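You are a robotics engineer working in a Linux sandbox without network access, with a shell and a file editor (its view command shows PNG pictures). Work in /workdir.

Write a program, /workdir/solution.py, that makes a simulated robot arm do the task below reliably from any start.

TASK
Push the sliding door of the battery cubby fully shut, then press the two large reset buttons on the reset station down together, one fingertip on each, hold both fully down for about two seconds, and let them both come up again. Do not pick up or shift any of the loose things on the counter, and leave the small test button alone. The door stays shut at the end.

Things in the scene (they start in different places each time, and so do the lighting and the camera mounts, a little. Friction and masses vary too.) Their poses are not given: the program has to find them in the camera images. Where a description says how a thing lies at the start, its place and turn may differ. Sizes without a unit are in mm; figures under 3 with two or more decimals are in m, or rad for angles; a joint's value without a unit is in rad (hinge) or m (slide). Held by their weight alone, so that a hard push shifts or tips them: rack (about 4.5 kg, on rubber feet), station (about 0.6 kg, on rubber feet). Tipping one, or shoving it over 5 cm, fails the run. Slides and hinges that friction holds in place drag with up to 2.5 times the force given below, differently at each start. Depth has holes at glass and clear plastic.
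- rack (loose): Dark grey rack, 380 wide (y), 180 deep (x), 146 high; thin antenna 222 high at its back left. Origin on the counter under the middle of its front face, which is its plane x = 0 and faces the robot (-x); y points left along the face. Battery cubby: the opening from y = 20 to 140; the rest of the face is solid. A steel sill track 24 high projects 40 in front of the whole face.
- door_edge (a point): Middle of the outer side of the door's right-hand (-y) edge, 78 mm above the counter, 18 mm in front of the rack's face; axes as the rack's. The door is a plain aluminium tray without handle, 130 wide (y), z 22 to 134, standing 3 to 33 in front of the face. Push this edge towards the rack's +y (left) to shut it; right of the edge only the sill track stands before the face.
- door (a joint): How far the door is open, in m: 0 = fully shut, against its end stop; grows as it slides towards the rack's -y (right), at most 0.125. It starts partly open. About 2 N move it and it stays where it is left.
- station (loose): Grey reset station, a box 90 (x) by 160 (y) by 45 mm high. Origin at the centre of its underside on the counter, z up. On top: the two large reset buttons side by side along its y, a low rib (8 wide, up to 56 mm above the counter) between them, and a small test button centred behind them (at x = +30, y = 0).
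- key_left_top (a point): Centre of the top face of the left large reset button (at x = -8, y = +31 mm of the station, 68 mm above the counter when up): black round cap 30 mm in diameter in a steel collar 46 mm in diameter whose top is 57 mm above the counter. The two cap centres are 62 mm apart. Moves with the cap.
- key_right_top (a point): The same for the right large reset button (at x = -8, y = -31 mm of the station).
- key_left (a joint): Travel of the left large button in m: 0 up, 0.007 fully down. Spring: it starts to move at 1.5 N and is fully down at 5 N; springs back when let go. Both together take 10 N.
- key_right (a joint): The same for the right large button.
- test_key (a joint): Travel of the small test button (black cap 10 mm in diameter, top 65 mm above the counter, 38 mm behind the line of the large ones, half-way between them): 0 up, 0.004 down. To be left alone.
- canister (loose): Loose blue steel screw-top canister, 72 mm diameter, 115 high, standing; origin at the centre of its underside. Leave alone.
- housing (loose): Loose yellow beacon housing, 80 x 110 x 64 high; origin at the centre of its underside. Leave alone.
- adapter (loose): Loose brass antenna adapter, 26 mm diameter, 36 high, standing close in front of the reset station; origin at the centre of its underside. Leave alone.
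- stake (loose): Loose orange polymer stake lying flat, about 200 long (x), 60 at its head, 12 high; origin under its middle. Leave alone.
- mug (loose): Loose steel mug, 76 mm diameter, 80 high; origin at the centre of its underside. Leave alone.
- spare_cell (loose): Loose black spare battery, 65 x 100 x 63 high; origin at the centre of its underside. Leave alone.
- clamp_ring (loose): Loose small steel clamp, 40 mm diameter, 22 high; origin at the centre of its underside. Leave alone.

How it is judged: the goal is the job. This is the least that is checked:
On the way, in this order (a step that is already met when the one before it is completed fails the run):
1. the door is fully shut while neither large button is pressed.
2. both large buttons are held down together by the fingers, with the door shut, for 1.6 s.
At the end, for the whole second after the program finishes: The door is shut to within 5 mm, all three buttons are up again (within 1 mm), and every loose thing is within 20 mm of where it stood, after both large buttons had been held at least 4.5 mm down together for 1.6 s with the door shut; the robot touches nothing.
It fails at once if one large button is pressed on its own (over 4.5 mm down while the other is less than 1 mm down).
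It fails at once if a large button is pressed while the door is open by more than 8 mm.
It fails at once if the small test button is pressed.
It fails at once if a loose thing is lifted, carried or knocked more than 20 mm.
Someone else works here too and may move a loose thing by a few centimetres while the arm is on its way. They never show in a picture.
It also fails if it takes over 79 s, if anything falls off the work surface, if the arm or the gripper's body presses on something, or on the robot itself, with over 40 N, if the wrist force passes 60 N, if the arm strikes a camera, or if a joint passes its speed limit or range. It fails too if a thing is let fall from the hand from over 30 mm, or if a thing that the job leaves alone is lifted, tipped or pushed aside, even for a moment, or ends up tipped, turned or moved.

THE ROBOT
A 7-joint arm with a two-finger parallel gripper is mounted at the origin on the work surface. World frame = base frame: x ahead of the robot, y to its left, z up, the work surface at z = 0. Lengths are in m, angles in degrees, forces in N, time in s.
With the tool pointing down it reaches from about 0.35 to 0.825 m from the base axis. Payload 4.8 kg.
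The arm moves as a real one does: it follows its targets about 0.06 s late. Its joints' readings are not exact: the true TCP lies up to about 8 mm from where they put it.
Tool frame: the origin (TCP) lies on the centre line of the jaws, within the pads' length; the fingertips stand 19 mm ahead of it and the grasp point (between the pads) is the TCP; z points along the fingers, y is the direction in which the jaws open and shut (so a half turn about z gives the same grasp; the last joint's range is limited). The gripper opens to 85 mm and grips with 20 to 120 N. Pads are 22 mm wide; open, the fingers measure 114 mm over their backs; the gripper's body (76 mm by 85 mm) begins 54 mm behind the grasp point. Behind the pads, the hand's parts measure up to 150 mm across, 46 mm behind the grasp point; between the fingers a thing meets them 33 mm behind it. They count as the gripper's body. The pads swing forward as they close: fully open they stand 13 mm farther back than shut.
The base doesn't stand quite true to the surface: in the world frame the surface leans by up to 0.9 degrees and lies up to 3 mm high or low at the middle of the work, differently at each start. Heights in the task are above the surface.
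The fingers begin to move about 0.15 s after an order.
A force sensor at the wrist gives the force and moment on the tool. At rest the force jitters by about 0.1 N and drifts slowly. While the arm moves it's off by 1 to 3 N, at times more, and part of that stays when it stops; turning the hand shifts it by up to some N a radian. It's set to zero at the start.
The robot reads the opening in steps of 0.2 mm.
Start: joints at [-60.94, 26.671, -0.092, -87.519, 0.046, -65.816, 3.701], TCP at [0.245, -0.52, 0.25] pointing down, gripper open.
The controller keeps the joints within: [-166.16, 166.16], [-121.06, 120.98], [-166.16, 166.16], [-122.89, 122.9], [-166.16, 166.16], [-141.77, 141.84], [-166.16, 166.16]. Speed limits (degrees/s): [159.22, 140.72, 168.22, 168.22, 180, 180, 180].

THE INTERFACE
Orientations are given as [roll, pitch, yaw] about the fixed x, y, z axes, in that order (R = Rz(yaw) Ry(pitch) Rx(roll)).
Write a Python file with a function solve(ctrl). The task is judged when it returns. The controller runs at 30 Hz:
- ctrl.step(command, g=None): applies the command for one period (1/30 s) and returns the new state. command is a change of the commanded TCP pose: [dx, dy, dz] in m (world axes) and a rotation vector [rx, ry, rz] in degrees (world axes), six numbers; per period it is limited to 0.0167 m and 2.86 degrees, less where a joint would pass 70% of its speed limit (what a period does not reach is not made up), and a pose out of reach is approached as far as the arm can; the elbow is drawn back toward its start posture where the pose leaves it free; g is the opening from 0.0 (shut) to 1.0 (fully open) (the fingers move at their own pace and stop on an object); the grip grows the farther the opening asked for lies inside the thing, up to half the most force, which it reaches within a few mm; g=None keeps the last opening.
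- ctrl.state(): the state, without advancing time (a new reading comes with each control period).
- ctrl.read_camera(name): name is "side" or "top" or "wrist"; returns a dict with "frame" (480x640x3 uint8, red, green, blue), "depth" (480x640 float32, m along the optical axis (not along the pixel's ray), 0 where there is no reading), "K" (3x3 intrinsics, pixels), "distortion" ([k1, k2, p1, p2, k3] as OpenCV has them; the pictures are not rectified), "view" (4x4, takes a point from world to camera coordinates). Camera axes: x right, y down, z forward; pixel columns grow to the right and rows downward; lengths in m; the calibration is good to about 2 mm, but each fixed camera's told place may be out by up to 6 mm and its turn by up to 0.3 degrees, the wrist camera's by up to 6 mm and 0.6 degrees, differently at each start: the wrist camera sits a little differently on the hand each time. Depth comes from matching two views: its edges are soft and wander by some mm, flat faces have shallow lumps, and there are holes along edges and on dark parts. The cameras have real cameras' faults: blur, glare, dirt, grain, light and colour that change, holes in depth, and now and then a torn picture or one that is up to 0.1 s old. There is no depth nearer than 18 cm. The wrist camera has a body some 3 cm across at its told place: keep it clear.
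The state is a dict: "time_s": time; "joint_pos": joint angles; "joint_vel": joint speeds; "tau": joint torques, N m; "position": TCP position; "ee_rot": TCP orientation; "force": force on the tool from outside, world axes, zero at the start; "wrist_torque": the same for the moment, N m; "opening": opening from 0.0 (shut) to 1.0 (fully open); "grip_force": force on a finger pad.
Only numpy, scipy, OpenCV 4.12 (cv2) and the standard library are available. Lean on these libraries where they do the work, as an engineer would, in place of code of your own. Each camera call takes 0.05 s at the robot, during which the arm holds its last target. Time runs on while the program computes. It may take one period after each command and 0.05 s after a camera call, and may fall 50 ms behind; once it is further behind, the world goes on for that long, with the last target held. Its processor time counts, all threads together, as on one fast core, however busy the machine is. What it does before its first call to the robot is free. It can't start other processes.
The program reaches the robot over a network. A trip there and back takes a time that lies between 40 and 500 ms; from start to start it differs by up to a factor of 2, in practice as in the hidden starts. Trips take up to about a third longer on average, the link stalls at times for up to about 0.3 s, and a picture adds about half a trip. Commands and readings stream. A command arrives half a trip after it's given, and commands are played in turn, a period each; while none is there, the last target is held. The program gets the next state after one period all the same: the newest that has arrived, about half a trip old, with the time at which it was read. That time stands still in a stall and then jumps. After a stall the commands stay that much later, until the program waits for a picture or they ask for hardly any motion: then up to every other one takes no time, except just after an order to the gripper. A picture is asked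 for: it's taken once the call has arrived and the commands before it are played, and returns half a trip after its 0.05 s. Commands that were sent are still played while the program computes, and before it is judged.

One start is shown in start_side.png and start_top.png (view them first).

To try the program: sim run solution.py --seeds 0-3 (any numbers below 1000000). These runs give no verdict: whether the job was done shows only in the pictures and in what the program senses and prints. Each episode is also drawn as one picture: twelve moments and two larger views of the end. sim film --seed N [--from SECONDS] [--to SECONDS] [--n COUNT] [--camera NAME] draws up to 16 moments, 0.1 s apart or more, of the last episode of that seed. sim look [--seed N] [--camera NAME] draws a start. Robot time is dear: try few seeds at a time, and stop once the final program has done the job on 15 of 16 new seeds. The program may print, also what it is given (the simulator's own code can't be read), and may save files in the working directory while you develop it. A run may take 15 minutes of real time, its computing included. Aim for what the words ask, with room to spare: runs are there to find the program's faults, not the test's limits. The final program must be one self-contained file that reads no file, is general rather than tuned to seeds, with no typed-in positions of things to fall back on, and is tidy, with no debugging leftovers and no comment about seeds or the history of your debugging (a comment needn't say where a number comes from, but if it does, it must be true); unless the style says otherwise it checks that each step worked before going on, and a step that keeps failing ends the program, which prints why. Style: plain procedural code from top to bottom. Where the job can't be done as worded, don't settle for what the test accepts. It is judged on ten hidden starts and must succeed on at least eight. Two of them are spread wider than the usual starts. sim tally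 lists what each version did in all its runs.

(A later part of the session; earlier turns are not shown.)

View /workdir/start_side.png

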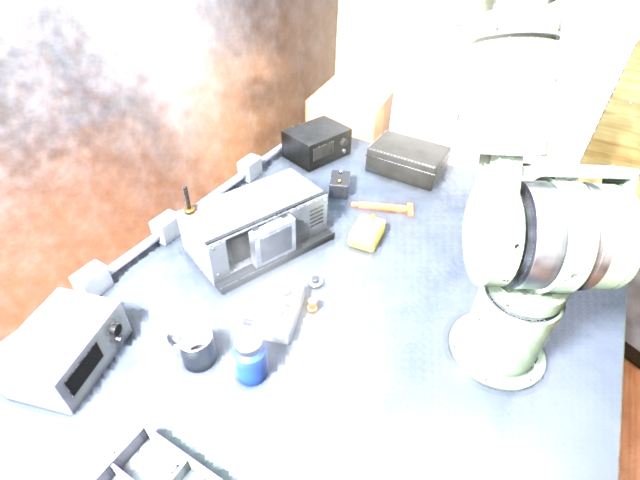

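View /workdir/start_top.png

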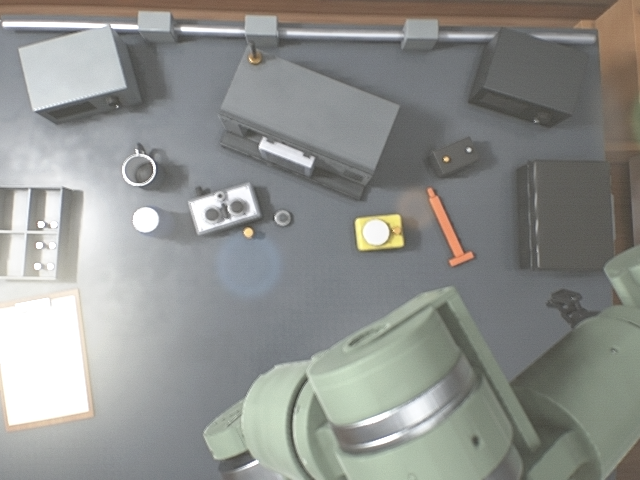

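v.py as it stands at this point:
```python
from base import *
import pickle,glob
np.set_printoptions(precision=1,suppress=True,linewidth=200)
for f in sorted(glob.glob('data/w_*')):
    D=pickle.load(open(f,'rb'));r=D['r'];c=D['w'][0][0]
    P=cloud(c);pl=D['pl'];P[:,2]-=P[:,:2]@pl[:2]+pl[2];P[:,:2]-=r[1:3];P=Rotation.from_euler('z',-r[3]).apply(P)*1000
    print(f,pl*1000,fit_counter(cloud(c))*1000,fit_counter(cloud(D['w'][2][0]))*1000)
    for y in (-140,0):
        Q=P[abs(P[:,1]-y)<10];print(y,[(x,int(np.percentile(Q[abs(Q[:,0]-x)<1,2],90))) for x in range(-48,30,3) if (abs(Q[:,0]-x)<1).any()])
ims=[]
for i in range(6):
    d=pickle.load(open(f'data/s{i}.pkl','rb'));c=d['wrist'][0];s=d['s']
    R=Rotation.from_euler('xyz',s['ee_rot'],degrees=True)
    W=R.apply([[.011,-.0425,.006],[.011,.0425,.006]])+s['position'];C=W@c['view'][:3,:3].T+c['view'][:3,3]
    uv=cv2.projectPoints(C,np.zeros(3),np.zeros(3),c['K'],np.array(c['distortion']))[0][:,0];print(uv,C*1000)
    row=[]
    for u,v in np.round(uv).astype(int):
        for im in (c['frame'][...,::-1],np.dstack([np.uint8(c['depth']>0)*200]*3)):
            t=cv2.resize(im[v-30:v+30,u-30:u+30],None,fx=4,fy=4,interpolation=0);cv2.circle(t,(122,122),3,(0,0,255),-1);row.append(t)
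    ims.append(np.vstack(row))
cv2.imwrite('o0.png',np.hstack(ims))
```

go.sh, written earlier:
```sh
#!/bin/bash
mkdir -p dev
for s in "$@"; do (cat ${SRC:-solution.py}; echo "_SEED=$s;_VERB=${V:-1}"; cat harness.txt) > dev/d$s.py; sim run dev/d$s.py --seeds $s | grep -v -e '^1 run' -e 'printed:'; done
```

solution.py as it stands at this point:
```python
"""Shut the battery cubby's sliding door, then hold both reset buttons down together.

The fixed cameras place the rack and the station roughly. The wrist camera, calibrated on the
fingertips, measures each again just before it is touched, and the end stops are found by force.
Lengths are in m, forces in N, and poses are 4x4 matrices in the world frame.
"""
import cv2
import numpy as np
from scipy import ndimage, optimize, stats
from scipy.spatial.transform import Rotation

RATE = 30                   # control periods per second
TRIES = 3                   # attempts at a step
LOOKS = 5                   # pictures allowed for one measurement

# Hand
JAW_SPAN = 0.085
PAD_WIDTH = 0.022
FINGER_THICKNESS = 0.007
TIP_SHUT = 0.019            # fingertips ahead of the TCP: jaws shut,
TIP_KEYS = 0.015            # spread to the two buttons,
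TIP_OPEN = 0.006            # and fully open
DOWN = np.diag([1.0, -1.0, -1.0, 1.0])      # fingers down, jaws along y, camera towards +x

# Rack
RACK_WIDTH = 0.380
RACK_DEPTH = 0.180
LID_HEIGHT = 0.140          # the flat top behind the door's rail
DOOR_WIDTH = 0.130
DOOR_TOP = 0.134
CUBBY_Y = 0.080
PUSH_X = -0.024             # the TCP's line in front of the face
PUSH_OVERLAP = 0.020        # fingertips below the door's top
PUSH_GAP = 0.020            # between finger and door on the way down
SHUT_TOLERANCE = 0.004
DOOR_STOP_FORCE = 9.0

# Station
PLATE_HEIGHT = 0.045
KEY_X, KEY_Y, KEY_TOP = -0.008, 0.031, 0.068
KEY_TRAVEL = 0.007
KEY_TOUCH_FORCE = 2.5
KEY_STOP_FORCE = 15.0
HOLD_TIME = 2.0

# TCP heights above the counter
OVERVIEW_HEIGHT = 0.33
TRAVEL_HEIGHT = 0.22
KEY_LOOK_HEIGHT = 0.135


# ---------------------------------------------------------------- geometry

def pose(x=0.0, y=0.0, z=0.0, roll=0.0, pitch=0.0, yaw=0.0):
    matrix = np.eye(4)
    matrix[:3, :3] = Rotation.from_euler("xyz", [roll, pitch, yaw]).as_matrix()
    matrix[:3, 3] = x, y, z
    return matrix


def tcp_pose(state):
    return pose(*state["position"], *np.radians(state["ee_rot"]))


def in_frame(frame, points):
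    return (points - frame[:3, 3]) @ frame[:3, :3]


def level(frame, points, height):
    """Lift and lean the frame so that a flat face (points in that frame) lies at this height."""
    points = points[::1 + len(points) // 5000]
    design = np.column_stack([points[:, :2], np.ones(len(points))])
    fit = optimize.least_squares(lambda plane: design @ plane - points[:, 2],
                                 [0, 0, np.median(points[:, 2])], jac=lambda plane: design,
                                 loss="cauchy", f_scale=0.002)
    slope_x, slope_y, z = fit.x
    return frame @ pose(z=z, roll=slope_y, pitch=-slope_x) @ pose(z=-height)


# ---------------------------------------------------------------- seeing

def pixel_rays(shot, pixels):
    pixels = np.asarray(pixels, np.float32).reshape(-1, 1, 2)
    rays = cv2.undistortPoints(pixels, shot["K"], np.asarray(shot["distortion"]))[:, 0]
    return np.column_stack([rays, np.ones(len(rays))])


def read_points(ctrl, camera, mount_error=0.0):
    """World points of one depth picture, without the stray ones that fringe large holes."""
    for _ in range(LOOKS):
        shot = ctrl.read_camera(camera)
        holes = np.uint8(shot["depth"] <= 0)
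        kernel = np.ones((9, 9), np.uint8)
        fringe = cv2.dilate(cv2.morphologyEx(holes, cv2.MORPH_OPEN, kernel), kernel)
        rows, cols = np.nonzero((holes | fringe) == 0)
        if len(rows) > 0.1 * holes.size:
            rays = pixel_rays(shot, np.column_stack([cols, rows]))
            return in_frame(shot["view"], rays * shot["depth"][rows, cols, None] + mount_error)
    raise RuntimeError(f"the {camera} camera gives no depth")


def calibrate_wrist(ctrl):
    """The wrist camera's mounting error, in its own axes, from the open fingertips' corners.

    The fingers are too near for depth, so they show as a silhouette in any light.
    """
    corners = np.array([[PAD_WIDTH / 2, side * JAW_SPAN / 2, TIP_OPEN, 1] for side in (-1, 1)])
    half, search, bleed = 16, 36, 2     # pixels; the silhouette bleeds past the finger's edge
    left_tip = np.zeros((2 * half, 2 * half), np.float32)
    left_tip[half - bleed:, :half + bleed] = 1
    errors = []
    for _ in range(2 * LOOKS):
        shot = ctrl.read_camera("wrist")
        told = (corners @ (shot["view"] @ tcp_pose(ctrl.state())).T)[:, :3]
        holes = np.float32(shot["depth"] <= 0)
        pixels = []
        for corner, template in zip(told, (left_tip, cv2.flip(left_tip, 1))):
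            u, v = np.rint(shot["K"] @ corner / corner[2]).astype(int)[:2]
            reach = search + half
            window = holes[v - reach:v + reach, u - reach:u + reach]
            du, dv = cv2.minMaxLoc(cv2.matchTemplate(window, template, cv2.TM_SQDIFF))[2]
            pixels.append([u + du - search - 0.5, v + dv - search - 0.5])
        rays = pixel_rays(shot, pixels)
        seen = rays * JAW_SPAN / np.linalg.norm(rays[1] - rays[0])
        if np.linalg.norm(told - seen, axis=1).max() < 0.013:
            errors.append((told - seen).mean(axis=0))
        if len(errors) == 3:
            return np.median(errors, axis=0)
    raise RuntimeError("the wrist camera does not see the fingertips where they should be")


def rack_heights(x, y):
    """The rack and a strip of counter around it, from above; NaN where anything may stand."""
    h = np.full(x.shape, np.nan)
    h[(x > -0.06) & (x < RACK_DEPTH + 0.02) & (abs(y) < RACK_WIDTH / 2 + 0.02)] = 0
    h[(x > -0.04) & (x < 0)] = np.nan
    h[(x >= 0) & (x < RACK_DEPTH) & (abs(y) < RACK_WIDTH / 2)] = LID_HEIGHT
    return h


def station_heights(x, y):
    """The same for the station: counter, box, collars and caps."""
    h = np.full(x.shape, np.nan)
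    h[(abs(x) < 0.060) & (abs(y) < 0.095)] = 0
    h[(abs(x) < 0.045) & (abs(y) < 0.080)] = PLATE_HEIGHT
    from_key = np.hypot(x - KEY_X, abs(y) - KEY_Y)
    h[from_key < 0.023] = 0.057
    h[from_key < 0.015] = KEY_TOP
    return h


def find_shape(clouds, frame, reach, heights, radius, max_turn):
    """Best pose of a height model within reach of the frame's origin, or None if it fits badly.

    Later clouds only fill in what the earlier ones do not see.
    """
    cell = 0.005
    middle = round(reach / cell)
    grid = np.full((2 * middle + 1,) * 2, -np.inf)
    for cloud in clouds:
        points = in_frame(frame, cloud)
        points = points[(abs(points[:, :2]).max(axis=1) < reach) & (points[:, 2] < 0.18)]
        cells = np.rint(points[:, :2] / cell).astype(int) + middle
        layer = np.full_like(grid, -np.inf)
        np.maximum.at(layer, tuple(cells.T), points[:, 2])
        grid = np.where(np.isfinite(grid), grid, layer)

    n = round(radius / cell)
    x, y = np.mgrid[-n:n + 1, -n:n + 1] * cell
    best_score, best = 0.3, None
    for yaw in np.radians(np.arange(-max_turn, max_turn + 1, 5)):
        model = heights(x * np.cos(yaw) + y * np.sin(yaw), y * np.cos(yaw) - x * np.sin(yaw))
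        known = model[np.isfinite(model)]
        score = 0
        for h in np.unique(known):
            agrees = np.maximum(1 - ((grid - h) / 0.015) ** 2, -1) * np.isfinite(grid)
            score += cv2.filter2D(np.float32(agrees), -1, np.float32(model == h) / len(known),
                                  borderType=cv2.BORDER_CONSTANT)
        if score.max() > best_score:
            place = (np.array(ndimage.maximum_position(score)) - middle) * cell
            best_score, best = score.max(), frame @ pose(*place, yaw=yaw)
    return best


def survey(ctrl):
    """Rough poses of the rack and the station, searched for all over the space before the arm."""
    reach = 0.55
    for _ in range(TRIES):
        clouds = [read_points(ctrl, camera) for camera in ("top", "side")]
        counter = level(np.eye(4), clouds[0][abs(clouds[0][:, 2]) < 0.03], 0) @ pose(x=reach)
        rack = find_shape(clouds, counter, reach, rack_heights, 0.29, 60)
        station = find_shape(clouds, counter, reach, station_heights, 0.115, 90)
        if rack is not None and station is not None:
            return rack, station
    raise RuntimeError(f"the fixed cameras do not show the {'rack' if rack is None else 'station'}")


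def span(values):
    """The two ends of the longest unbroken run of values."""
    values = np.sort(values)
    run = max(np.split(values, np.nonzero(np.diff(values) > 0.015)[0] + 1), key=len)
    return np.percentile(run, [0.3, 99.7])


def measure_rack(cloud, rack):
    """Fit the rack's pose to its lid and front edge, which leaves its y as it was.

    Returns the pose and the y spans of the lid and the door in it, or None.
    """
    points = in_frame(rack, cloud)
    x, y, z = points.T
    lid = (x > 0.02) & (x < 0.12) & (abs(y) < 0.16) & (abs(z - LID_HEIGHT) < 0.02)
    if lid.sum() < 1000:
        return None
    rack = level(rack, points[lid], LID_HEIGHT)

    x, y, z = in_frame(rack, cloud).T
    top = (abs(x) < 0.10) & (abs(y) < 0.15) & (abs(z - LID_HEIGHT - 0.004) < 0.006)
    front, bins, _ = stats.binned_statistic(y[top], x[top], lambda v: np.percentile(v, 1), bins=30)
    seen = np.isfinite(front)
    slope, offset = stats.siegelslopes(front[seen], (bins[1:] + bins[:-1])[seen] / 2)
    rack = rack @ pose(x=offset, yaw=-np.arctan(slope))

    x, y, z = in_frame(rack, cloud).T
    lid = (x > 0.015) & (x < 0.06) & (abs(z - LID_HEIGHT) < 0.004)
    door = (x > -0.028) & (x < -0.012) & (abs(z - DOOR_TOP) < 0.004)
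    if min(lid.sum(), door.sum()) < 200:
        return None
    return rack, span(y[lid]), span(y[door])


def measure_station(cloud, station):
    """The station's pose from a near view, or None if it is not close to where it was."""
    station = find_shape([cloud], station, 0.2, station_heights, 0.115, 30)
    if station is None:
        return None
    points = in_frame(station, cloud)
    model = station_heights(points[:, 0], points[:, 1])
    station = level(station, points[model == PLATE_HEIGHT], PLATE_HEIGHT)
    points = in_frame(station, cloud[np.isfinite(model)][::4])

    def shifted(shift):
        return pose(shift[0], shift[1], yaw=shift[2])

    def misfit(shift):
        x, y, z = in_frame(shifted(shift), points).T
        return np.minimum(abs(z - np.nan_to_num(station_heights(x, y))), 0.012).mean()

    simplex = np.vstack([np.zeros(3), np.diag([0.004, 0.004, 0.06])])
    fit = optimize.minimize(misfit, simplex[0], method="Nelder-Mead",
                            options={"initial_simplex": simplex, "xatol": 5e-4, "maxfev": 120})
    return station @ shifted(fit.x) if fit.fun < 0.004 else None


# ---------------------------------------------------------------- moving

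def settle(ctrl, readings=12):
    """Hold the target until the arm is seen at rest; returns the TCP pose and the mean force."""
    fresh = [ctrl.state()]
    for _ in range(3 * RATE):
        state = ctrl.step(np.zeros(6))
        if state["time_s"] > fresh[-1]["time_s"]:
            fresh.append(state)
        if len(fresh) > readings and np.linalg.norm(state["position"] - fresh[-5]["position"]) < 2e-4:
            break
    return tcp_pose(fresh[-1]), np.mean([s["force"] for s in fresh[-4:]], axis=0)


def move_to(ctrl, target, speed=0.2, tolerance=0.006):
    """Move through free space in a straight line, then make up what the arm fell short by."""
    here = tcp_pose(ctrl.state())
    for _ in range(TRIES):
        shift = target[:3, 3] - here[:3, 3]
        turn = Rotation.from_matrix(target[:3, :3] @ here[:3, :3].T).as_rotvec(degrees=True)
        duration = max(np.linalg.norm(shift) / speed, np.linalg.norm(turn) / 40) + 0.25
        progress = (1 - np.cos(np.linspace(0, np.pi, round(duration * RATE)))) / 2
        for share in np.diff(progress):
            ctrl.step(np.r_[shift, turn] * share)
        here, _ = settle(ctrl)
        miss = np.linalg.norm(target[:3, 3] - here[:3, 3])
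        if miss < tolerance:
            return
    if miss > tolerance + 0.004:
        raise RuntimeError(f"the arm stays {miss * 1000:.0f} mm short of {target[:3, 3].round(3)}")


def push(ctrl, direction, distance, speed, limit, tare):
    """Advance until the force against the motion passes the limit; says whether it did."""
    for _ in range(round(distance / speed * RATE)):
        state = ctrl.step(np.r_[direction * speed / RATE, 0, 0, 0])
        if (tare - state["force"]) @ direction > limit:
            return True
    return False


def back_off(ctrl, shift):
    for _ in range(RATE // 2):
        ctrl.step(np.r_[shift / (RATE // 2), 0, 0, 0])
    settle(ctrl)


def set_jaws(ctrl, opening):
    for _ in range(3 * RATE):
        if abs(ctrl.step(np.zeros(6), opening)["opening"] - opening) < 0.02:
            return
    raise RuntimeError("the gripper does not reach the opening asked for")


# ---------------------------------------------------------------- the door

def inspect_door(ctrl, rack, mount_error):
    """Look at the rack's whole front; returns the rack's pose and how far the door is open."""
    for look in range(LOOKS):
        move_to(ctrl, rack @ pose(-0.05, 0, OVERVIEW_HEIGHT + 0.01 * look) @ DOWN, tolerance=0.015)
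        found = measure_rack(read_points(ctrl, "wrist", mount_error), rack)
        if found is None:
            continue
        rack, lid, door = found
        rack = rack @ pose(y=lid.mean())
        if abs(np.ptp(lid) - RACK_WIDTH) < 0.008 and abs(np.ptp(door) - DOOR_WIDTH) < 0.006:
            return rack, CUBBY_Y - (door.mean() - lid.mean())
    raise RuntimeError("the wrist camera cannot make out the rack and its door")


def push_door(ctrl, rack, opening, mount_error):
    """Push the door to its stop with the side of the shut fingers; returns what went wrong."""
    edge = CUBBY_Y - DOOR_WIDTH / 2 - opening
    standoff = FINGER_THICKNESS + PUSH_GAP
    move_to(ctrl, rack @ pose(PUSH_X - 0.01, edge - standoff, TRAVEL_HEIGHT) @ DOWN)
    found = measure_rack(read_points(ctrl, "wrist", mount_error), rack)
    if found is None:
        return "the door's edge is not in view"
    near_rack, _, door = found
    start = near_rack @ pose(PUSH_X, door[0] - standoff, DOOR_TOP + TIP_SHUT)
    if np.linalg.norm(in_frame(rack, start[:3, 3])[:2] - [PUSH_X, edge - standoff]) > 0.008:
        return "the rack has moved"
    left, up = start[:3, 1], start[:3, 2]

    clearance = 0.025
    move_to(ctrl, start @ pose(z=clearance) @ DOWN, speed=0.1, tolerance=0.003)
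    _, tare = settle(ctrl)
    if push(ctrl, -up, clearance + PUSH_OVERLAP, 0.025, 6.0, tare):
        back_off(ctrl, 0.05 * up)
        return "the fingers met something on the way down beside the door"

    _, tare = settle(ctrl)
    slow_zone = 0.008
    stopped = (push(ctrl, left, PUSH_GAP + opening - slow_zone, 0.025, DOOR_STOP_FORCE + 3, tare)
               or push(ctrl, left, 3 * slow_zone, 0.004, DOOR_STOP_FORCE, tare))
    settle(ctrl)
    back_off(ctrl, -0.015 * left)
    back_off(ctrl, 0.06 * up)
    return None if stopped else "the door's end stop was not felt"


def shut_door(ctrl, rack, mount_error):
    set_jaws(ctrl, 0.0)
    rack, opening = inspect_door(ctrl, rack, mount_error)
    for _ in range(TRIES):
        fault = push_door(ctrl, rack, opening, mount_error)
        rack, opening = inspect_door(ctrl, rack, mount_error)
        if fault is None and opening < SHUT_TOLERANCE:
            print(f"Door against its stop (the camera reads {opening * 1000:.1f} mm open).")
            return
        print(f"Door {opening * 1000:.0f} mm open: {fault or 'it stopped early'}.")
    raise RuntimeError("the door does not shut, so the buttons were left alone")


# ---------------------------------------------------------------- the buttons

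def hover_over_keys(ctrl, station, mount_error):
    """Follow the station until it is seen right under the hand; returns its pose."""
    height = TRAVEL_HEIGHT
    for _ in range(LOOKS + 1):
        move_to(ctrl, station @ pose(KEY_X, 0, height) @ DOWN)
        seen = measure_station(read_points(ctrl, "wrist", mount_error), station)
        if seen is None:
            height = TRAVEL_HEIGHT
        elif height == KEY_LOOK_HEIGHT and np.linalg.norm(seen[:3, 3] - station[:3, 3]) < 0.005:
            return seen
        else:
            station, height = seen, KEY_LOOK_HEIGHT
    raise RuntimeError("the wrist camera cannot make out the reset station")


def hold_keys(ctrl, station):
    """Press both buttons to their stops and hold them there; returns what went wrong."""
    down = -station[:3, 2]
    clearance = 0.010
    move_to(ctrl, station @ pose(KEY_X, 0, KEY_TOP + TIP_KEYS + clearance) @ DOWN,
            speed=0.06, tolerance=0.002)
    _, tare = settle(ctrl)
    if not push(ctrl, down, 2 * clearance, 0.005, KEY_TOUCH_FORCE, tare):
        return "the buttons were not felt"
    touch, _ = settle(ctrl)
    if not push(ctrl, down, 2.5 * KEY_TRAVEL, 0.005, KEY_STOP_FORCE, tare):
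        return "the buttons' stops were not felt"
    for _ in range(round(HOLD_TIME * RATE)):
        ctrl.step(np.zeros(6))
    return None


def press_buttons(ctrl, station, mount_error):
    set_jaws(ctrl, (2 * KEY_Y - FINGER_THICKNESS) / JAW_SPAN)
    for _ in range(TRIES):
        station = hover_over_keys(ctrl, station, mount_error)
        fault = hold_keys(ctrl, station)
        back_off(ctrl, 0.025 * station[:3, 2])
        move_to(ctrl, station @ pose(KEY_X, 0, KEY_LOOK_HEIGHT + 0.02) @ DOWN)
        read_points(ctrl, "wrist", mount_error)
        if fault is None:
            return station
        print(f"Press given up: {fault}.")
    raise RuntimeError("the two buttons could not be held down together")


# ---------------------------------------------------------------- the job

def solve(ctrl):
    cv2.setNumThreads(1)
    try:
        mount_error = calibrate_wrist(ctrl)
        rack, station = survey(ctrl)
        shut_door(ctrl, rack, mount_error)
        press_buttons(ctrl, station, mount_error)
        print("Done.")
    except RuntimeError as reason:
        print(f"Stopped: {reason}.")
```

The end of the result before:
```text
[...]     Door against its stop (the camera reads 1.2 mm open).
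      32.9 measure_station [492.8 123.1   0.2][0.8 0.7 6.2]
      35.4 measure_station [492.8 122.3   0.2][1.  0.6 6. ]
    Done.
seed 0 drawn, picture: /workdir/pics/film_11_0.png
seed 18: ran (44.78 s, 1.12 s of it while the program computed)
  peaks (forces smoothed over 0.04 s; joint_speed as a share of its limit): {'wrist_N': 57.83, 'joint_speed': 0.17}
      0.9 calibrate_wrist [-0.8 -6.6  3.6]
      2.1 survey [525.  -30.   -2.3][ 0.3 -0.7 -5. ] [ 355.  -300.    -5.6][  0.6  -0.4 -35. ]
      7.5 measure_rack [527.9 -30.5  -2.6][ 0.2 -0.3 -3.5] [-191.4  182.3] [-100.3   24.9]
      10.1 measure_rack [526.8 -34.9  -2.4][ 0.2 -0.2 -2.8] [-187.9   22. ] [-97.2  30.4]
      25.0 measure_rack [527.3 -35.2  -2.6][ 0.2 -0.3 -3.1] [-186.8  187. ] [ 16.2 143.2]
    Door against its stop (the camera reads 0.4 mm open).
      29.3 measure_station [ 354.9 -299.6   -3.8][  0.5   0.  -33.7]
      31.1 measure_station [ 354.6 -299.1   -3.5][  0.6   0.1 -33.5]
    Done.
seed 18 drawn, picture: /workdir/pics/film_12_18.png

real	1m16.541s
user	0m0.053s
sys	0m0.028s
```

```bash
cd /workdir; cat > tr.py <<'E'
import pickle,sys,numpy as np
from scipy.spatial.transform import Rotation as R
np.set_printoptions(precision=2,suppress=True,linewidth=200,floatmode='fixed')
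D=pickle.load(open(f'data/r{sys.argv[1]}.pkl','rb'));L=D['log']
for n,i,j,a,o,_ in D['ev']:
    if n==sys.argv[2]:
        F=a[0];ps=[e for e in D['ev'] if e[0]=='push' and i<=e[1]<j];i0=ps[0][1];t=L[i0-1]
        marks={e[1] for e in ps}|{e[2] for e in ps}
        for k in range(i0,j+20):
            c,s=L[k];f=(s['force']-t[1]['force'])@F[:3,:3]
            if k in marks or k%int(sys.argv[3])==0 or ps[-1][2]-8<k<ps[-1][2]+12:
                print('*' if k in marks else ' ','%.2f'%s['time_s'],'cmd',(c-t[0]+t[1]['position']-F[:3,3])@F[:3,:3]*1e3,'pos',(s['position']-F[:3,3])@F[:3,:3]*1e3,'F',f,'M',(s['wrist_torque']-t[1]['wrist_torque'])@F[:3,:3],'%.3f'%s['opening'])
E
python3 tr.py 18 push_door 10; python3 tr.py 18 hold_keys 6
```

View /workdir/pics/film_12_18.png

```text
* 12.29 cmd [ -23.93 -124.32  178.24] pos [ -24.01 -124.31  178.93] F [-0.08  0.09 -0.16] M [-0.00  0.00  0.00] 0.000
  12.58 cmd [ -23.94 -124.32  170.74] pos [ -23.54 -124.38  177.34] F [-0.62  0.23 -0.20] M [ 0.01  0.04 -0.00] 0.000
  12.93 cmd [ -23.95 -124.31  162.41] pos [ -19.09 -125.18  169.77] F [ 0.13  0.27 -0.03] M [ 0.00  0.00 -0.00] 0.000
  13.24 cmd [ -23.96 -124.31  154.07] pos [ -22.36 -124.62  160.53] F [ 0.33 -0.01  0.11] M [ 0.01  0.01 -0.00] 0.000
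  13.59 cmd [ -23.98 -124.31  145.74] pos [ -23.28 -124.46  151.90] F [-0.04  0.36  0.14] M [ 0.01  0.03 -0.01] 0.000
  13.93 cmd [ -23.99 -124.30  137.41] pos [ -22.87 -124.53  144.69] F [ 0.19  0.60 -0.05] M [ 0.01  0.01 -0.01] 0.000
* 14.09 cmd [ -23.99 -124.30  134.07] pos [ -23.03 -124.50  140.10] F [ 0.09 -0.48  0.29] M [0.01 0.01 0.00] 0.000
  14.25 cmd [ -23.99 -124.30  134.07] pos [ -22.99 -124.51  136.24] F [0.12 0.04 0.11] M [0.00 0.02 0.00] 0.000
  14.58 cmd [ -23.99 -124.30  134.07] pos [ -23.65 -124.44  132.66] F [ 0.22  0.24 -0.01] M [ 0.00  0.00 -0.01] 0.000
* 14.62 cmd [ -24.00 -123.47  134.07] pos [ -23.67 -124.42  132.66] F [0.07 0.37 0.10] M [ 0.01  0.01 -0.00] 0.000
  14.92 cmd [ -24.10 -115.97  134.08] pos [ -23.44 -122.88  132.73] F [ 0.26 -0.18 -0.32] M [-0.00  0.01 -0.00] 0.000
  15.26 cmd [ -24.20 -107.64  134.08] pos [ -23.65 -113.45  132.24] F [-0.11  0.29 -0.33] M [ 0.01  0.01 -0.01] 0.000
  15.58 cmd [-24.30 -99.30 134.08] pos [ -23.28 -106.11  133.76] F [-0.28 -4.33 -3.81] M [-0.83  0.09  0.00] -0.000
  15.93 cmd [-24.41 -90.97 134.09] pos [-23.34 -97.36 133.67] F [-1.64 -4.28  0.27] M [-0.79  0.29  0.02] -0.000
  16.26 cmd [-24.51 -82.64 134.09] pos [-23.40 -88.94 133.65] F [-1.57 -4.14  0.97] M [-0.77  0.31  0.01] -0.000
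  16.59 cmd [-24.61 -74.31 134.09] pos [-23.48 -80.59 133.66] F [-1.42 -4.86  0.82] M [-0.78  0.29  0.02] -0.000
  16.93 cmd [-24.72 -65.97 134.10] pos [-23.56 -72.24 133.65] F [-1.45 -4.14  1.33] M [-0.77  0.23  0.01] -0.000
  17.26 cmd [-24.82 -57.64 134.10] pos [-23.64 -63.89 133.66] F [-0.66 -4.48  0.66] M [-0.78  0.15  0.00] -0.000
  17.59 cmd [-24.92 -49.31 134.10] pos [-23.72 -55.72 133.68] F [-0.34 -3.67  0.38] M [-0.79  0.04 -0.01] -0.000
  17.93 cmd [-25.03 -40.98 134.11] pos [-23.82 -47.14 133.67] F [ 0.69 -4.14  0.11] M [-0.78 -0.09 -0.01] -0.000
  18.25 cmd [-25.13 -32.64 134.11] pos [-23.91 -39.15 133.68] F [ 1.20 -4.60  0.59] M [-0.79 -0.23 -0.02] -0.000
  18.59 cmd [-25.23 -24.31 134.11] pos [-23.99 -30.72 133.70] F [ 2.30 -4.45 -0.64] M [-0.79 -0.40 -0.03] -0.000
  18.92 cmd [-25.34 -15.98 134.12] pos [-24.08 -22.33 133.69] F [ 2.76 -4.39 -0.80] M [-0.79 -0.47 -0.05] -0.000
  19.26 cmd [-25.44  -7.65 134.12] pos [-24.16 -13.87 133.69] F [ 3.35 -4.18 -1.11] M [-0.80 -0.52 -0.05] -0.000
  19.59 cmd [-25.54   0.69 134.12] pos [-24.23  -5.60 133.70] F [ 3.65 -4.49 -1.71] M [-0.81 -0.59 -0.05] -0.000
* 19.62 cmd [-25.54   0.82 134.12] pos [-24.23  -4.77 133.70] F [ 3.48 -4.66 -1.47] M [-0.82 -0.59 -0.05] -0.000
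  19.92 cmd [-25.56   2.02 134.12] pos [-24.28   1.34 133.71] F [ 3.82 -4.11 -1.93] M [-0.77 -0.65 -0.06] -0.000
  19.99 cmd [-25.56   2.29 134.12] pos [-24.28   1.40 133.73] F [ 4.12 -4.45 -2.94] M [-0.87 -0.70 -0.08] -0.000
  20.02 cmd [-25.56   2.42 134.12] pos [-24.30   1.39 133.75] F [ 3.45 -4.09 -2.50] M [-0.81 -0.61 -0.06] -0.000
  20.07 cmd [-25.56   2.55 134.12] pos [-24.33   1.50 133.74] F [ 5.05 -7.93 -3.26] M [-1.49 -0.87 -0.08] -0.000
  20.09 cmd [-25.57   2.69 134.12] pos [-24.35   1.51 133.75] F [ 5.83 -8.34 -3.71] M [-1.58 -0.98 -0.09] -0.000
  20.12 cmd [-25.57   2.82 134.12] pos [-24.36   1.49 133.77] F [ 6.21 -7.53 -4.52] M [-1.42 -1.06 -0.10] -0.000
  20.16 cmd [-25.57   2.95 134.12] pos [-24.38   1.50 133.79] F [ 6.74 -8.10 -5.33] M [-1.53 -1.15 -0.10] -0.000
  20.19 cmd [-25.57   3.09 134.12] pos [-24.39   1.54 133.80] F [ 7.24 -9.53 -6.19] M [-1.81 -1.26 -0.12] -0.000
* 20.22 cmd [-25.57   3.09 134.12] pos [-24.39   1.57 133.81] F [  7.66 -10.62  -6.86] M [-2.00 -1.33 -0.12] -0.000
  20.25 cmd [-25.57   3.09 134.12] pos [-24.40   1.60 133.82] F [  8.26 -11.44  -7.85] M [-2.17 -1.42 -0.13] -0.000
  20.29 cmd [-25.57   3.09 134.12] pos [-24.37   1.62 133.83] F [  7.01 -12.22  -8.20] M [-2.32 -1.20 -0.11] -0.000
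  20.32 cmd [-25.57   3.09 134.12] pos [-24.34   1.63 133.84] F [  5.73 -12.80  -8.42] M [-2.42 -0.96 -0.09] -0.000
  20.35 cmd [-25.57   3.09 134.12] pos [-24.35   1.65 133.85] F [  6.13 -12.86  -8.95] M [-2.43 -1.00 -0.10] -0.000
  20.39 cmd [-25.57   3.09 134.12] pos [-24.38   1.75 133.86] F [  5.20 -11.70  -9.18] M [-2.25 -0.86 -0.09] -0.000
  20.43 cmd [-25.57   3.09 134.12] pos [-24.39   1.87 133.86] F [  4.43 -11.62  -9.17] M [-2.23 -0.73 -0.08] -0.000
  20.46 cmd [-25.57   3.09 134.12] pos [-24.41   1.97 133.87] F [  4.01 -11.81  -9.03] M [-2.27 -0.65 -0.07] -0.000
  20.49 cmd [-25.57   3.09 134.12] pos [-24.42   2.02 133.87] F [  3.83 -11.43  -9.27] M [-2.22 -0.63 -0.06] -0.000
  20.52 cmd [-25.57   3.09 134.12] pos [-24.42   2.03 133.88] F [  4.01 -11.39  -9.58] M [-2.21 -0.65 -0.07] -0.000
  20.56 cmd [-25.57   3.09 134.12] pos [-24.43   2.03 133.88] F [  4.24 -11.20  -9.71] M [-2.17 -0.68 -0.07] -0.000
  20.60 cmd [-25.57   3.09 134.12] pos [-24.43   2.01 133.89] F [  4.31 -10.68 -10.20] M [-2.07 -0.73 -0.08] -0.000
  20.93 cmd [-25.45  -6.91 134.12] pos [-24.55   1.96 133.94] F [ 5.62 -8.44 -7.80] M [-1.70 -0.98 -0.09] -0.000
  21.25 cmd [-25.39 -11.91 134.12] pos [-24.84  -7.22 133.89] F [-0.13  0.40  0.37] M [ 0.01  0.01 -0.01] 0.000
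  21.59 cmd [-25.38 -11.91 138.12] pos [-25.12 -12.65 134.05] F [ 0.17  0.30 -0.05] M [-0.00  0.01 -0.01] 0.000
  21.93 cmd [-25.32 -11.93 178.12] pos [-29.35 -13.08 140.80] F [ 0.33  0.59 -1.55] M [-0.01  0.02 -0.01] 0.000
  22.26 cmd [-25.29 -11.93 194.12] pos [-23.50 -11.96 191.02] F [0.23 0.08 0.00] M [0.00 0.00 0.00] 0.000
  22.59 cmd [-25.29 -11.93 194.12] pos [-22.12 -12.00 196.19] F [0.39 0.27 0.09] M [ 0.00  0.01 -0.00] 0.000
  22.93 cmd [-25.38 -11.89 194.58] pos [-22.83 -12.26 193.88] F [ 0.14  0.29 -0.14] M [-0.00  0.00 -0.00] 0.000
  23.26 cmd [-34.98  -7.57 242.66] pos [-27.00 -12.03 195.02] F [ 0.16 -0.25 -1.20] M [-0.02 -0.03 -0.01] 0.000
* 34.65 cmd [-9.45 -0.21 91.68] pos [-9.44 -0.21 91.84] F [-0.07  0.08  0.04] M [ 0.00  0.01 -0.00] 0.647
  34.85 cmd [-9.45 -0.21 90.68] pos [-9.39 -0.22 91.81] F [-0.10 -0.03  0.00] M [-0.00  0.01 -0.00] 0.647
  35.05 cmd [-9.45 -0.21 89.68] pos [-9.11 -0.10 91.72] F [0.01 0.11 0.02] M [0.00 0.01 0.00] 0.647
  35.24 cmd [-9.45 -0.21 88.68] pos [-8.13 -0.19 91.10] F [0.03 0.26 0.08] M [-0.00  0.01 -0.01] 0.647
  35.45 cmd [-9.45 -0.21 87.68] pos [-9.15 -0.22 89.14] F [ 0.08  0.08 -0.19] M [ 0.00  0.01 -0.00] 0.647
  35.65 cmd [-9.45 -0.21 86.68] pos [-9.06 -0.24 88.17] F [ 0.08  0.13 -0.21] M [-0.01  0.00 -0.00] 0.647
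  35.85 cmd [-9.45 -0.21 85.68] pos [-8.49 -0.26 87.49] F [-0.02  0.28 -0.18] M [ 0.00  0.01 -0.00] 0.647
  36.05 cmd [-9.45 -0.21 84.68] pos [-9.25 -0.26 86.18] F [0.05 0.32 0.06] M [ 0.00  0.01 -0.01] 0.647
  36.25 cmd [-9.45 -0.21 83.68] pos [-9.09 -0.28 85.20] F [ 0.15  0.28 -0.17] M [-0.00  0.00 -0.01] 0.647
  36.44 cmd [-9.45 -0.21 82.68] pos [-8.65 -0.31 84.42] F [-0.15  0.17 -0.32] M [ 0.00 -0.00  0.00] 0.647
  36.65 cmd [-9.45 -0.21 81.68] pos [-8.90 -0.33 83.30] F [-0.13  0.30  0.17] M [ 0.01  0.01 -0.00] 0.647
* 36.78 cmd [-9.45 -0.21 81.18] pos [-9.24 -0.33 82.53] F [-0.52  0.20  3.07] M [0.07 0.06 0.03] 0.647
  36.84 cmd [-9.45 -0.21 81.18] pos [-9.21 -0.33 82.30] F [-1.20  0.36  3.08] M [0.07 0.21 0.02] 0.647
  37.05 cmd [-9.45 -0.21 81.18] pos [-9.11 -0.35 81.49] F [-3.76  0.94  3.89] M [0.15 0.70 0.01] 0.647
* 37.18 cmd [-9.45 -0.21 81.01] pos [-9.09 -0.34 81.42] F [-4.58  0.83  3.89] M [ 0.13  0.84 -0.00] 0.647
  37.25 cmd [-9.45 -0.21 80.68] pos [-9.04 -0.34 81.41] F [-4.06  0.56  3.91] M [ 0.08  0.79 -0.01] 0.647
  37.43 cmd [-9.45 -0.21 79.68] pos [-8.99 -0.34 81.26] F [-2.56  0.49  4.05] M [ 0.02  0.43 -0.01] 0.647
  37.65 cmd [-9.45 -0.21 78.68] pos [-8.97 -0.32 80.68] F [-3.67 -0.21  4.62] M [-0.05  0.64  0.00] 0.647
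  37.85 cmd [-9.45 -0.21 77.68] pos [-8.98 -0.33 79.29] F [-3.30 -0.01  6.13] M [0.01 0.55 0.01] 0.647
  38.05 cmd [-9.45 -0.21 76.68] pos [-8.97 -0.34 78.28] F [-3.70  0.56  6.92] M [0.07 0.60 0.01] 0.647
  38.26 cmd [-9.45 -0.21 75.68] pos [-8.96 -0.35 77.33] F [-3.67  0.95  7.92] M [ 0.14  0.65 -0.00] 0.647
  38.41 cmd [-9.45 -0.21 74.85] pos [-8.96 -0.35 76.59] F [-3.82  1.15  8.51] M [ 0.20  0.67 -0.01] 0.647
  38.45 cmd [-9.45 -0.21 74.68] pos [-8.95 -0.35 76.39] F [-3.90  1.25  8.74] M [ 0.21  0.68 -0.01] 0.647
  38.48 cmd [-9.45 -0.21 74.51] pos [-8.96 -0.36 76.22] F [-3.82  1.41  8.95] M [ 0.22  0.69 -0.01] 0.647
  38.52 cmd [-9.45 -0.21 74.35] pos [-8.95 -0.36 76.06] F [-3.94  1.32  9.01] M [ 0.23  0.69 -0.01] 0.647
  38.54 cmd [-9.45 -0.21 74.18] pos [-8.96 -0.36 75.94] F [-3.83  1.47  9.17] M [ 0.24  0.69 -0.01] 0.647
  38.58 cmd [-9.45 -0.21 74.01] pos [-8.95 -0.36 75.74] F [-4.31  1.45 11.76] M [ 0.21  0.75 -0.02] 0.647
  38.62 cmd [-9.45 -0.21 73.85] pos [-8.94 -0.38 75.62] F [-5.07  2.13 20.03] M [ 0.34  0.91 -0.01] 0.647
* 38.65 cmd [-9.45 -0.21 73.85] pos [-8.93 -0.39 75.54] F [-5.87  3.12 26.16] M [ 0.52  1.06 -0.01] 0.647
  38.68 cmd [-9.45 -0.21 73.85] pos [-8.92 -0.41 75.48] F [-6.71  3.94 30.57] M [ 0.68  1.22 -0.00] 0.647
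  38.72 cmd [-9.45 -0.21 73.85] pos [-8.90 -0.42 75.44] F [-7.67  4.46 33.66] M [ 0.78  1.40 -0.00] 0.647
  38.75 cmd [-9.45 -0.21 73.85] pos [-8.88 -0.43 75.40] F [-8.66  4.56 36.18] M [ 0.81  1.60 -0.01] 0.647
  38.77 cmd [-9.45 -0.21 73.85] pos [-8.87 -0.43 75.38] F [-9.29  4.73 37.91] M [0.83 1.74 0.00] 0.647
  38.82 cmd [-9.45 -0.21 73.85] pos [-8.85 -0.44 75.33] F [-10.57   5.07  41.27] M [ 0.90  1.97 -0.00] 0.647
  38.86 cmd [-9.45 -0.21 73.85] pos [-8.83 -0.44 75.28] F [-11.20   5.54  44.90] M [ 0.98  2.11 -0.01] 0.647
  38.88 cmd [-9.45 -0.21 73.85] pos [-8.83 -0.45 75.26] F [-11.24   5.61  46.16] M [ 1.01  2.11 -0.00] 0.647
  38.92 cmd [-9.45 -0.21 73.85] pos [-8.83 -0.45 75.26] F [-11.34   5.81  46.69] M [1.04 2.13 0.00] 0.647
  38.94 cmd [-9.45 -0.21 73.85] pos [-8.83 -0.45 75.25] F [-11.28   5.77  46.75] M [ 1.03  2.13 -0.00] 0.647
  38.98 cmd [-9.45 -0.21 73.85] pos [-8.83 -0.45 75.25] F [-11.38   5.64  46.88] M [1.03 2.14 0.00] 0.647
  39.02 cmd [-9.45 -0.21 73.85] pos [-8.83 -0.45 75.25] F [-11.43   5.58  47.01] M [ 1.00  2.16 -0.00] 0.647
  39.05 cmd [-9.45 -0.21 73.85] pos [-8.83 -0.45 75.25] F [-11.55   5.58  47.10] M [ 0.98  2.17 -0.00] 0.647
  39.25 cmd [-9.45 -0.21 73.85] pos [-8.82 -0.44 75.23] F [-12.02   5.44  48.04] M [ 0.95  2.24 -0.00] 0.647
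  39.45 cmd [-9.45 -0.21 73.85] pos [-8.81 -0.44 75.22] F [-12.43   5.23  49.04] M [0.91 2.33 0.00] 0.647
  39.65 cmd [-9.45 -0.21 73.85] pos [-8.81 -0.44 75.21] F [-12.76   5.09  50.11] M [0.88 2.41 0.01] 0.647
  39.84 cmd [-9.45 -0.21 73.85] pos [-8.80 -0.44 75.19] F [-13.06   4.99  50.93] M [0.84 2.47 0.01] 0.647
  40.05 cmd [-9.45 -0.21 73.85] pos [-8.79 -0.43 75.18] F [-13.39   4.85  52.03] M [0.81 2.55 0.00] 0.647
  40.25 cmd [-9.45 -0.21 73.85] pos [-8.78 -0.43 75.17] F [-13.96   4.74  52.82] M [0.78 2.62 0.01] 0.647
  40.45 cmd [-9.45 -0.21 73.85] pos [-8.77 -0.43 75.15] F [-14.27   4.55  53.71] M [0.75 2.70 0.02] 0.647
  40.65 cmd [-9.45 -0.21 75.51] pos [-8.76 -0.43 75.14] F [-14.63   4.43  54.73] M [0.73 2.76 0.02] 0.647
  40.85 cmd [-9.45 -0.21 85.51] pos [-8.76 -0.42 75.13] F [-14.95   4.39  55.43] M [0.69 2.83 0.02] 0.647
  41.05 cmd [-9.45 -0.21 95.51] pos [-9.61 -0.14 78.12] F [ 5.90 -0.71  6.61] M [-0.20 -1.15 -0.01] 0.647
  41.24 cmd [-9.45 -0.21 98.85] pos [-14.12   0.36  86.93] F [-0.17  0.53 -1.20] M [-0.00 -0.00 -0.01] 0.647
```

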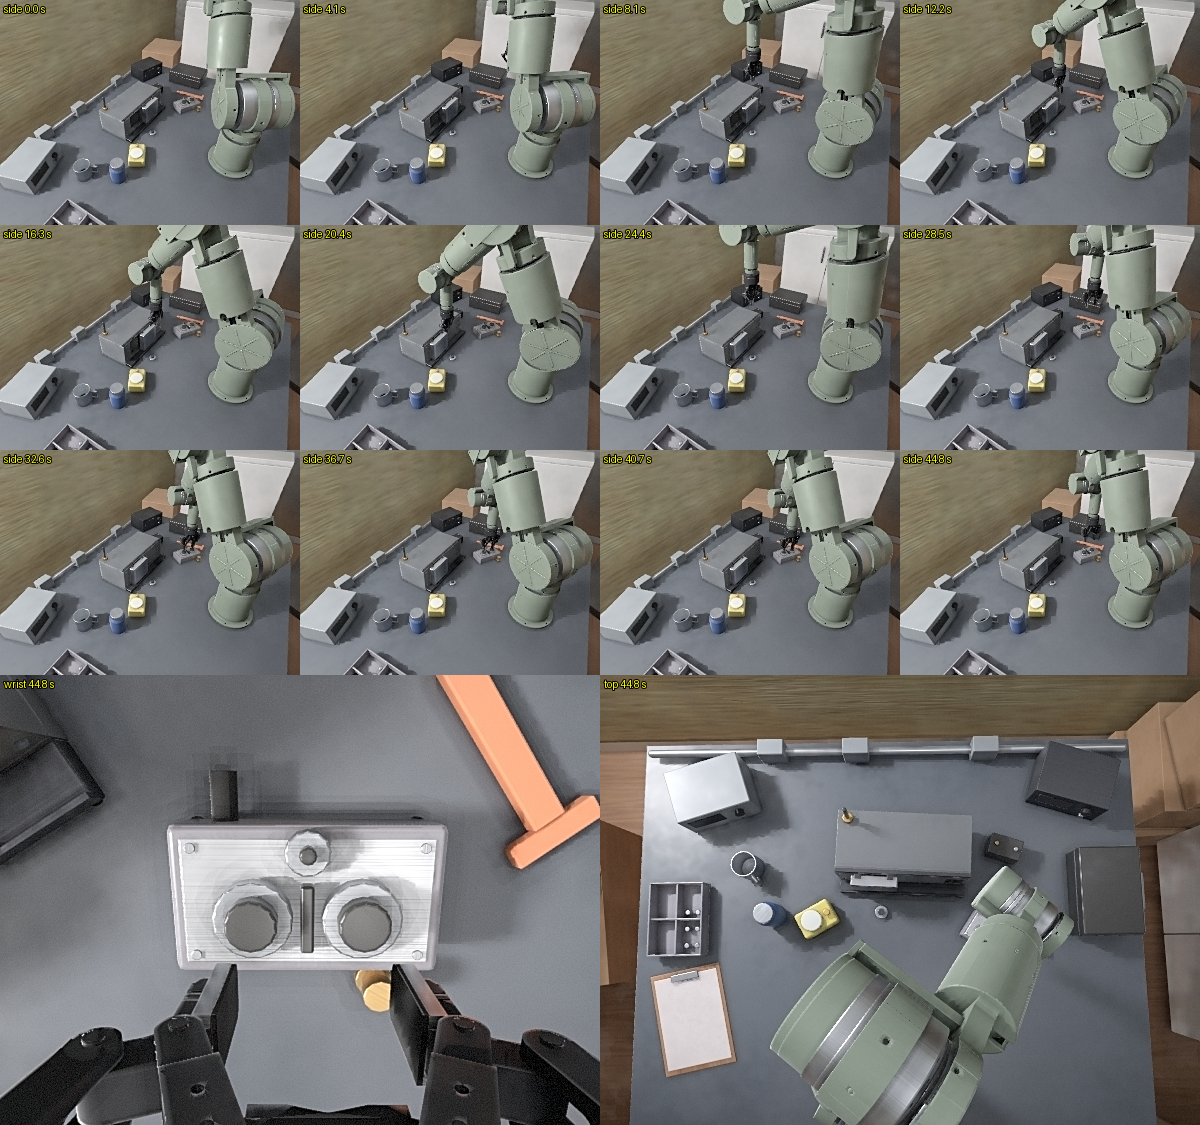

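```bash
cd /workdir; cat > v.py <<'E'
import pickle,numpy as np
from scipy.optimize import least_squares
S=[s for i in (0,18) for c,s in pickle.load(open(f'data/r{i}.pkl','rb'))['log']]
P=np.array([s['position'] for s in S]);q=np.radians([s['joint_pos'][3] for s in S])
r=np.hypot(P[:,0],P[:,1])
f=least_squares(lambda p:r**2+(P[:,2]+p[0])**2-p[1]-p[2]*np.cos(q),[0,.4,.4]);p=f.x;print(p,abs(f.fun).max())
for z in (.075,.135,.22,.33): print(z,np.sqrt(p[1]+p[2]*np.cos(np.radians(122.9))-(z+p[0])**2))
t=np.array([s['time_s'] for s in S]);print((np.diff(t)==0).mean())
E
python3 v.py
python3 - <<'E'
s=open('solution.py').read()
def rep(a,b):
    global s
    assert s.count(a)==1,a
    s=s.replace(a,b)
rep("FINGER_THICKNESS = 0.007\n","TIP_THICKNESS = 0.007\nFINGER_THICKNESS = 0.0145\n")
rep("2 * KEY_Y - FINGER_THICKNESS","2 * KEY_Y - TIP_THICKNESS")
rep("PUSH_X = -0.024 ","PUSH_X = -0.026 ")
rep("PUSH_GAP = 0.020","PUSH_GAP = 0.015")
rep("DOOR_STOP_FORCE = 9.0","DOOR_STOP_FORCE = 7.0")
rep("""KEY_TOUCH_FORCE = 2.5
KEY_STOP_FORCE = 15.0
""","""KEY_TOUCH_FORCE = 2.0
KEY_SPRING_RATE = 1000.0    # N/m, of both buttons together
KEY_DOWN_FORCE = 10.0       # both springs, fully down
KEY_STOP_FORCE = 13.0       # more than the springs can give
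KEY_HOLD_FORCE = 20.0
""")
rep("""    return np.percentile(run, [0.3, 99.7])""","""    return np.percentile(run, [0.3, 99.7]) + [-EDGE_LOSS, EDGE_LOSS]""")
rep("""for one measurement
""","""for one measurement
EDGE_LOSS = 0.002           # what soft depth edges take off each side of a top face
""")
rep("< 0.008 and abs(np.ptp(door) - DOOR_WIDTH) < 0.006","< 0.009 and abs(np.ptp(door) - DOOR_WIDTH) < 0.006")
a=s.index("def measure_station");b=s.index("# ---------------------------------------------------------------- moving")
s=s[:a]+'''def station_misfit(cloud, station):
    """Mean height error of the points on and around the station; outliers count as 12 mm."""
    x, y, z = in_frame(station, cloud).T
    return np.nanmean(np.minimum(abs(z - station_heights(x, y)), 0.012))


def measure_station(cloud, station):
    """The station's pose from a near view, or None if it is not close to where it was."""
    station = find_shape([cloud], station, 0.2, station_heights, 0.115, 30)
    if station is None:
        return None
    points = in_frame(station, cloud)
    model = station_heights(points[:, 0], points[:, 1])
    station = level(station, points[model == PLATE_HEIGHT], PLATE_HEIGHT)
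    points = in_frame(station, cloud[np.isfinite(model)][::4])

    def shifted(shift):
        return pose(shift[0], shift[1], yaw=shift[2])

    def misfit(shift):
        x, y, z = in_frame(shifted(shift), points).T
        return np.minimum(abs(z - np.nan_to_num(station_heights(x, y))), 0.012).mean()

    simplex = np.vstack([np.zeros(3), np.diag([0.004, 0.004, 0.06])])
    fit = optimize.minimize(misfit, simplex[0], method="Nelder-Mead",
                            options={"initial_simplex": simplex, "xatol": 5e-4, "maxfev": 120})
    return station @ shifted(fit.x) if fit.fun < 0.004 else None


'''+s[b:]
a=s.index("def push(ctrl");b=s.index("def back_off")
s=s[:a]+'''def advance(ctrl, velocity):
    """Move for one period; if the link has stalled, hold still until readings come again."""
    before = ctrl.state()["time_s"]
    state = ctrl.step(np.r_[velocity / RATE, 0, 0, 0])
    while state["time_s"] == before:
        state = ctrl.step(np.zeros(6))
    return state


def push(ctrl, direction, distance, speed, limit, tare):
    """Advance until the force against the motion passes the limit; says whether it did."""
    for _ in range(round(distance / speed * RATE)):
        if (tare - advance(ctrl, direction * speed)["force"]) @ direction > limit:
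            return True
    return False


'''+s[b:]
a=s.index("    slow_zone = 0.008");b=s.index("    back_off(ctrl, -0.015")
s=s[:a]+'''    slow_zone = 0.005
    stopped = push(ctrl, left, PUSH_GAP + opening - slow_zone, 0.025, DOOR_STOP_FORCE + 4, tare)
    if not stopped:
        drag = (tare - ctrl.state()["force"]) @ left
        stopped = push(ctrl, left, 3 * slow_zone, 0.002, max(DOOR_STOP_FORCE, drag + 3), tare)
'''+s[b:]
a=s.index("def hold_keys");b=s.index("def press_buttons")
s=s[:a]+'''def press_to_stops(ctrl, down, reach, tare):
    """Find the caps within reach and ease them onto their stops; says whether they got there.

    The arm is stiff and its readings come late, so it slows to a crawl as the travel runs out.
    """
    start = touch = ctrl.state()["position"] @ down
    speed = 0.0
    for _ in range(12 * RATE):
        state = advance(ctrl, down * speed)
        depth, load = state["position"] @ down, (tare - state["force"]) @ down
        if load < KEY_TOUCH_FORCE:
            touch = depth
        if touch - start > reach:
            return False
        if load > KEY_STOP_FORCE:
            return depth - touch > 0.7 * KEY_TRAVEL
        to_go = min(KEY_TRAVEL - (depth - touch), (KEY_DOWN_FORCE - load) / KEY_SPRING_RATE)
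        speed = np.clip(1.3 * to_go, 0.0007, 0.005)
    return False


def hold_keys(ctrl, station, mount_error):
    """Press both buttons to their stops and hold them there; returns what went wrong."""
    down = -station[:3, 2]
    clearance = 0.010
    move_to(ctrl, station @ pose(KEY_X, 0, KEY_TOP + TIP_KEYS + clearance) @ DOWN,
            speed=0.06, tolerance=0.002)
    if station_misfit(read_points(ctrl, "wrist", mount_error), station) > 0.01:
        return "the station has moved"
    here, tare = settle(ctrl)
    above_caps = in_frame(station, here[:3, 3])[2] - TIP_KEYS - KEY_TOP
    if not press_to_stops(ctrl, down, above_caps + 0.007, tare):
        return "the buttons were not felt going down to their stops"

    state = ctrl.state()
    end = state["time_s"] + HOLD_TIME
    while state["time_s"] < end:
        load = (tare - state["force"]) @ down
        if load < KEY_DOWN_FORCE:
            return "the buttons did not stay down"
        state = advance(ctrl, down * 5e-5 * (KEY_HOLD_FORCE - load))
    return None


'''+s[b:]
rep("hold_keys(ctrl, station)\n","hold_keys(ctrl, station, mount_error)\n")
open('solution.py','w').write(s)
E
./go.sh 18 1 11; python3 tr.py 18 hold_keys 6
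```

```text
[-0.03321329  0.36482505  0.39557987] 0.024484300316586646
0.075 0.3849805684118735
0.135 0.37362498918300896
0.22 0.339215110805777
0.33 0.24874447657313956
0.018844221105527637
seed 18: ran (49.61 s, 1.12 s of it while the program computed)
  peaks (forces smoothed over 0.04 s; joint_speed as a share of its limit): {'wrist_N': 29.58, 'joint_speed': 0.17}
      0.9 calibrate_wrist [-0.8 -6.6  3.6]
      2.1 survey [525.  -30.   -2.3][ 0.3 -0.7 -5. ] [ 355.  -300.    -5.6][  0.6  -0.4 -35. ]
      7.5 measure_rack [527.9 -30.4  -2.6][ 0.2 -0.4 -3.4] [-193.3  184.3] [-102.8   27.1]
      10.8 measure_rack [527.  -34.9  -2.3][ 0.3 -0.2 -2.9] [-189.9   20.8] [-99.6  32. ]
      29.1 measure_rack [527.5 -35.2  -2.6][ 0.1 -0.3 -3.1] [-189.4  188.7] [ 13.6 144.7]
    Door against its stop (the camera reads 0.5 mm open).
      33.4 measure_station [ 355.3 -299.2   -3.8][  0.5  -0.1 -33.3]
      35.3 measure_station [ 354.8 -299.1   -3.4][  0.4   0.2 -33.4]
    Done.
seed 18 drawn, picture: /workdir/pics/film_13_18.png
seed 1: ran (47.58 s, 1.19 s of it while the program computed)
  peaks (forces smoothed over 0.04 s; joint_speed as a share of its limit): {'wrist_N': 19.63, 'joint_speed': 0.18}
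      0.6 calibrate_wrist [ 4.2 -4.6  0.5]
      1.7 survey [570.  180.   -6.3][ 0.3  0.7 -0. ] [ 420.  -125.    -5.8][ 0.2  0.7 -5. ]
      7.7 measure_rack [571.8 179.5  -8.1][0.1 1.2 1.1] [-191.6  187.1] [-61.7  68.9]
      10.2 measure_rack [570.5 177.2  -7.1][0.1 1.3 1.7] [-190.9   57.9] [-60.4  71.5]
      27.4 measure_rack [571.7 177.1  -8.1][0.  1.2 1.3] [-189.9  189.2] [ 13.9 144.8]
    Door against its stop (the camera reads 0.3 mm open).
      30.7 measure_station [ 422.7 -129.4   -3.3][ 0.   1.4 -5.4]
      32.3 measure_station [ 422.5 -129.6   -2.8][ 0.   1.5 -5.1]
    Done.
seed 1 drawn, picture: /workdir/pics/film_14_1.png
seed 11: ran (46.37 s, 1.06 s of it while the program computed)
  peaks (forces smoothed over 0.04 s; joint_speed as a share of its limit): {'wrist_N': 20.19, 'joint_speed': 0.18}
      0.8 calibrate_wrist [-2.1 -6.1 -2.7]
      1.9 survey [500.  -75.   -2.1][-0.3 -0.1  5. ] [450.  220.   -3.6][-0.3 -0.1 10. ]
      7.1 measure_rack [511.4 -75.2  -7.2][-0.7  0.4  7. ] [-192.6  185. ] [-52.7  77.1]
      9.7 measure_rack [512.3 -78.9  -7.8][-0.7  0.2  7.5] [-188.6   76.1] [-49.1  82.9]
      25.8 measure_rack [512.5 -79.   -7.4][-0.8  0.2  7.2] [-188.9  188.4] [ 13.6 145.2]
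    Door against its stop (the camera reads 0.4 mm open).
      29.8 measure_station [454.1 217.8  -7.8][-0.9  0.4  8.4]
      32.6 measure_station [453.7 218.6  -7.5][-0.9  0.5  8.5]
    Done.
seed 11 drawn, picture: /workdir/pics/film_15_11.png
Traceback (most recent call last):
  File "/workdir/tr.py", line 7, in <module>
    F=a[0];ps=[e for e in D['ev'] if e[0]=='push' and i<=e[1]<j];i0=ps[0][1];t=L[i0-1]
                                                                    ~~^^^
IndexError: list index out of range
```

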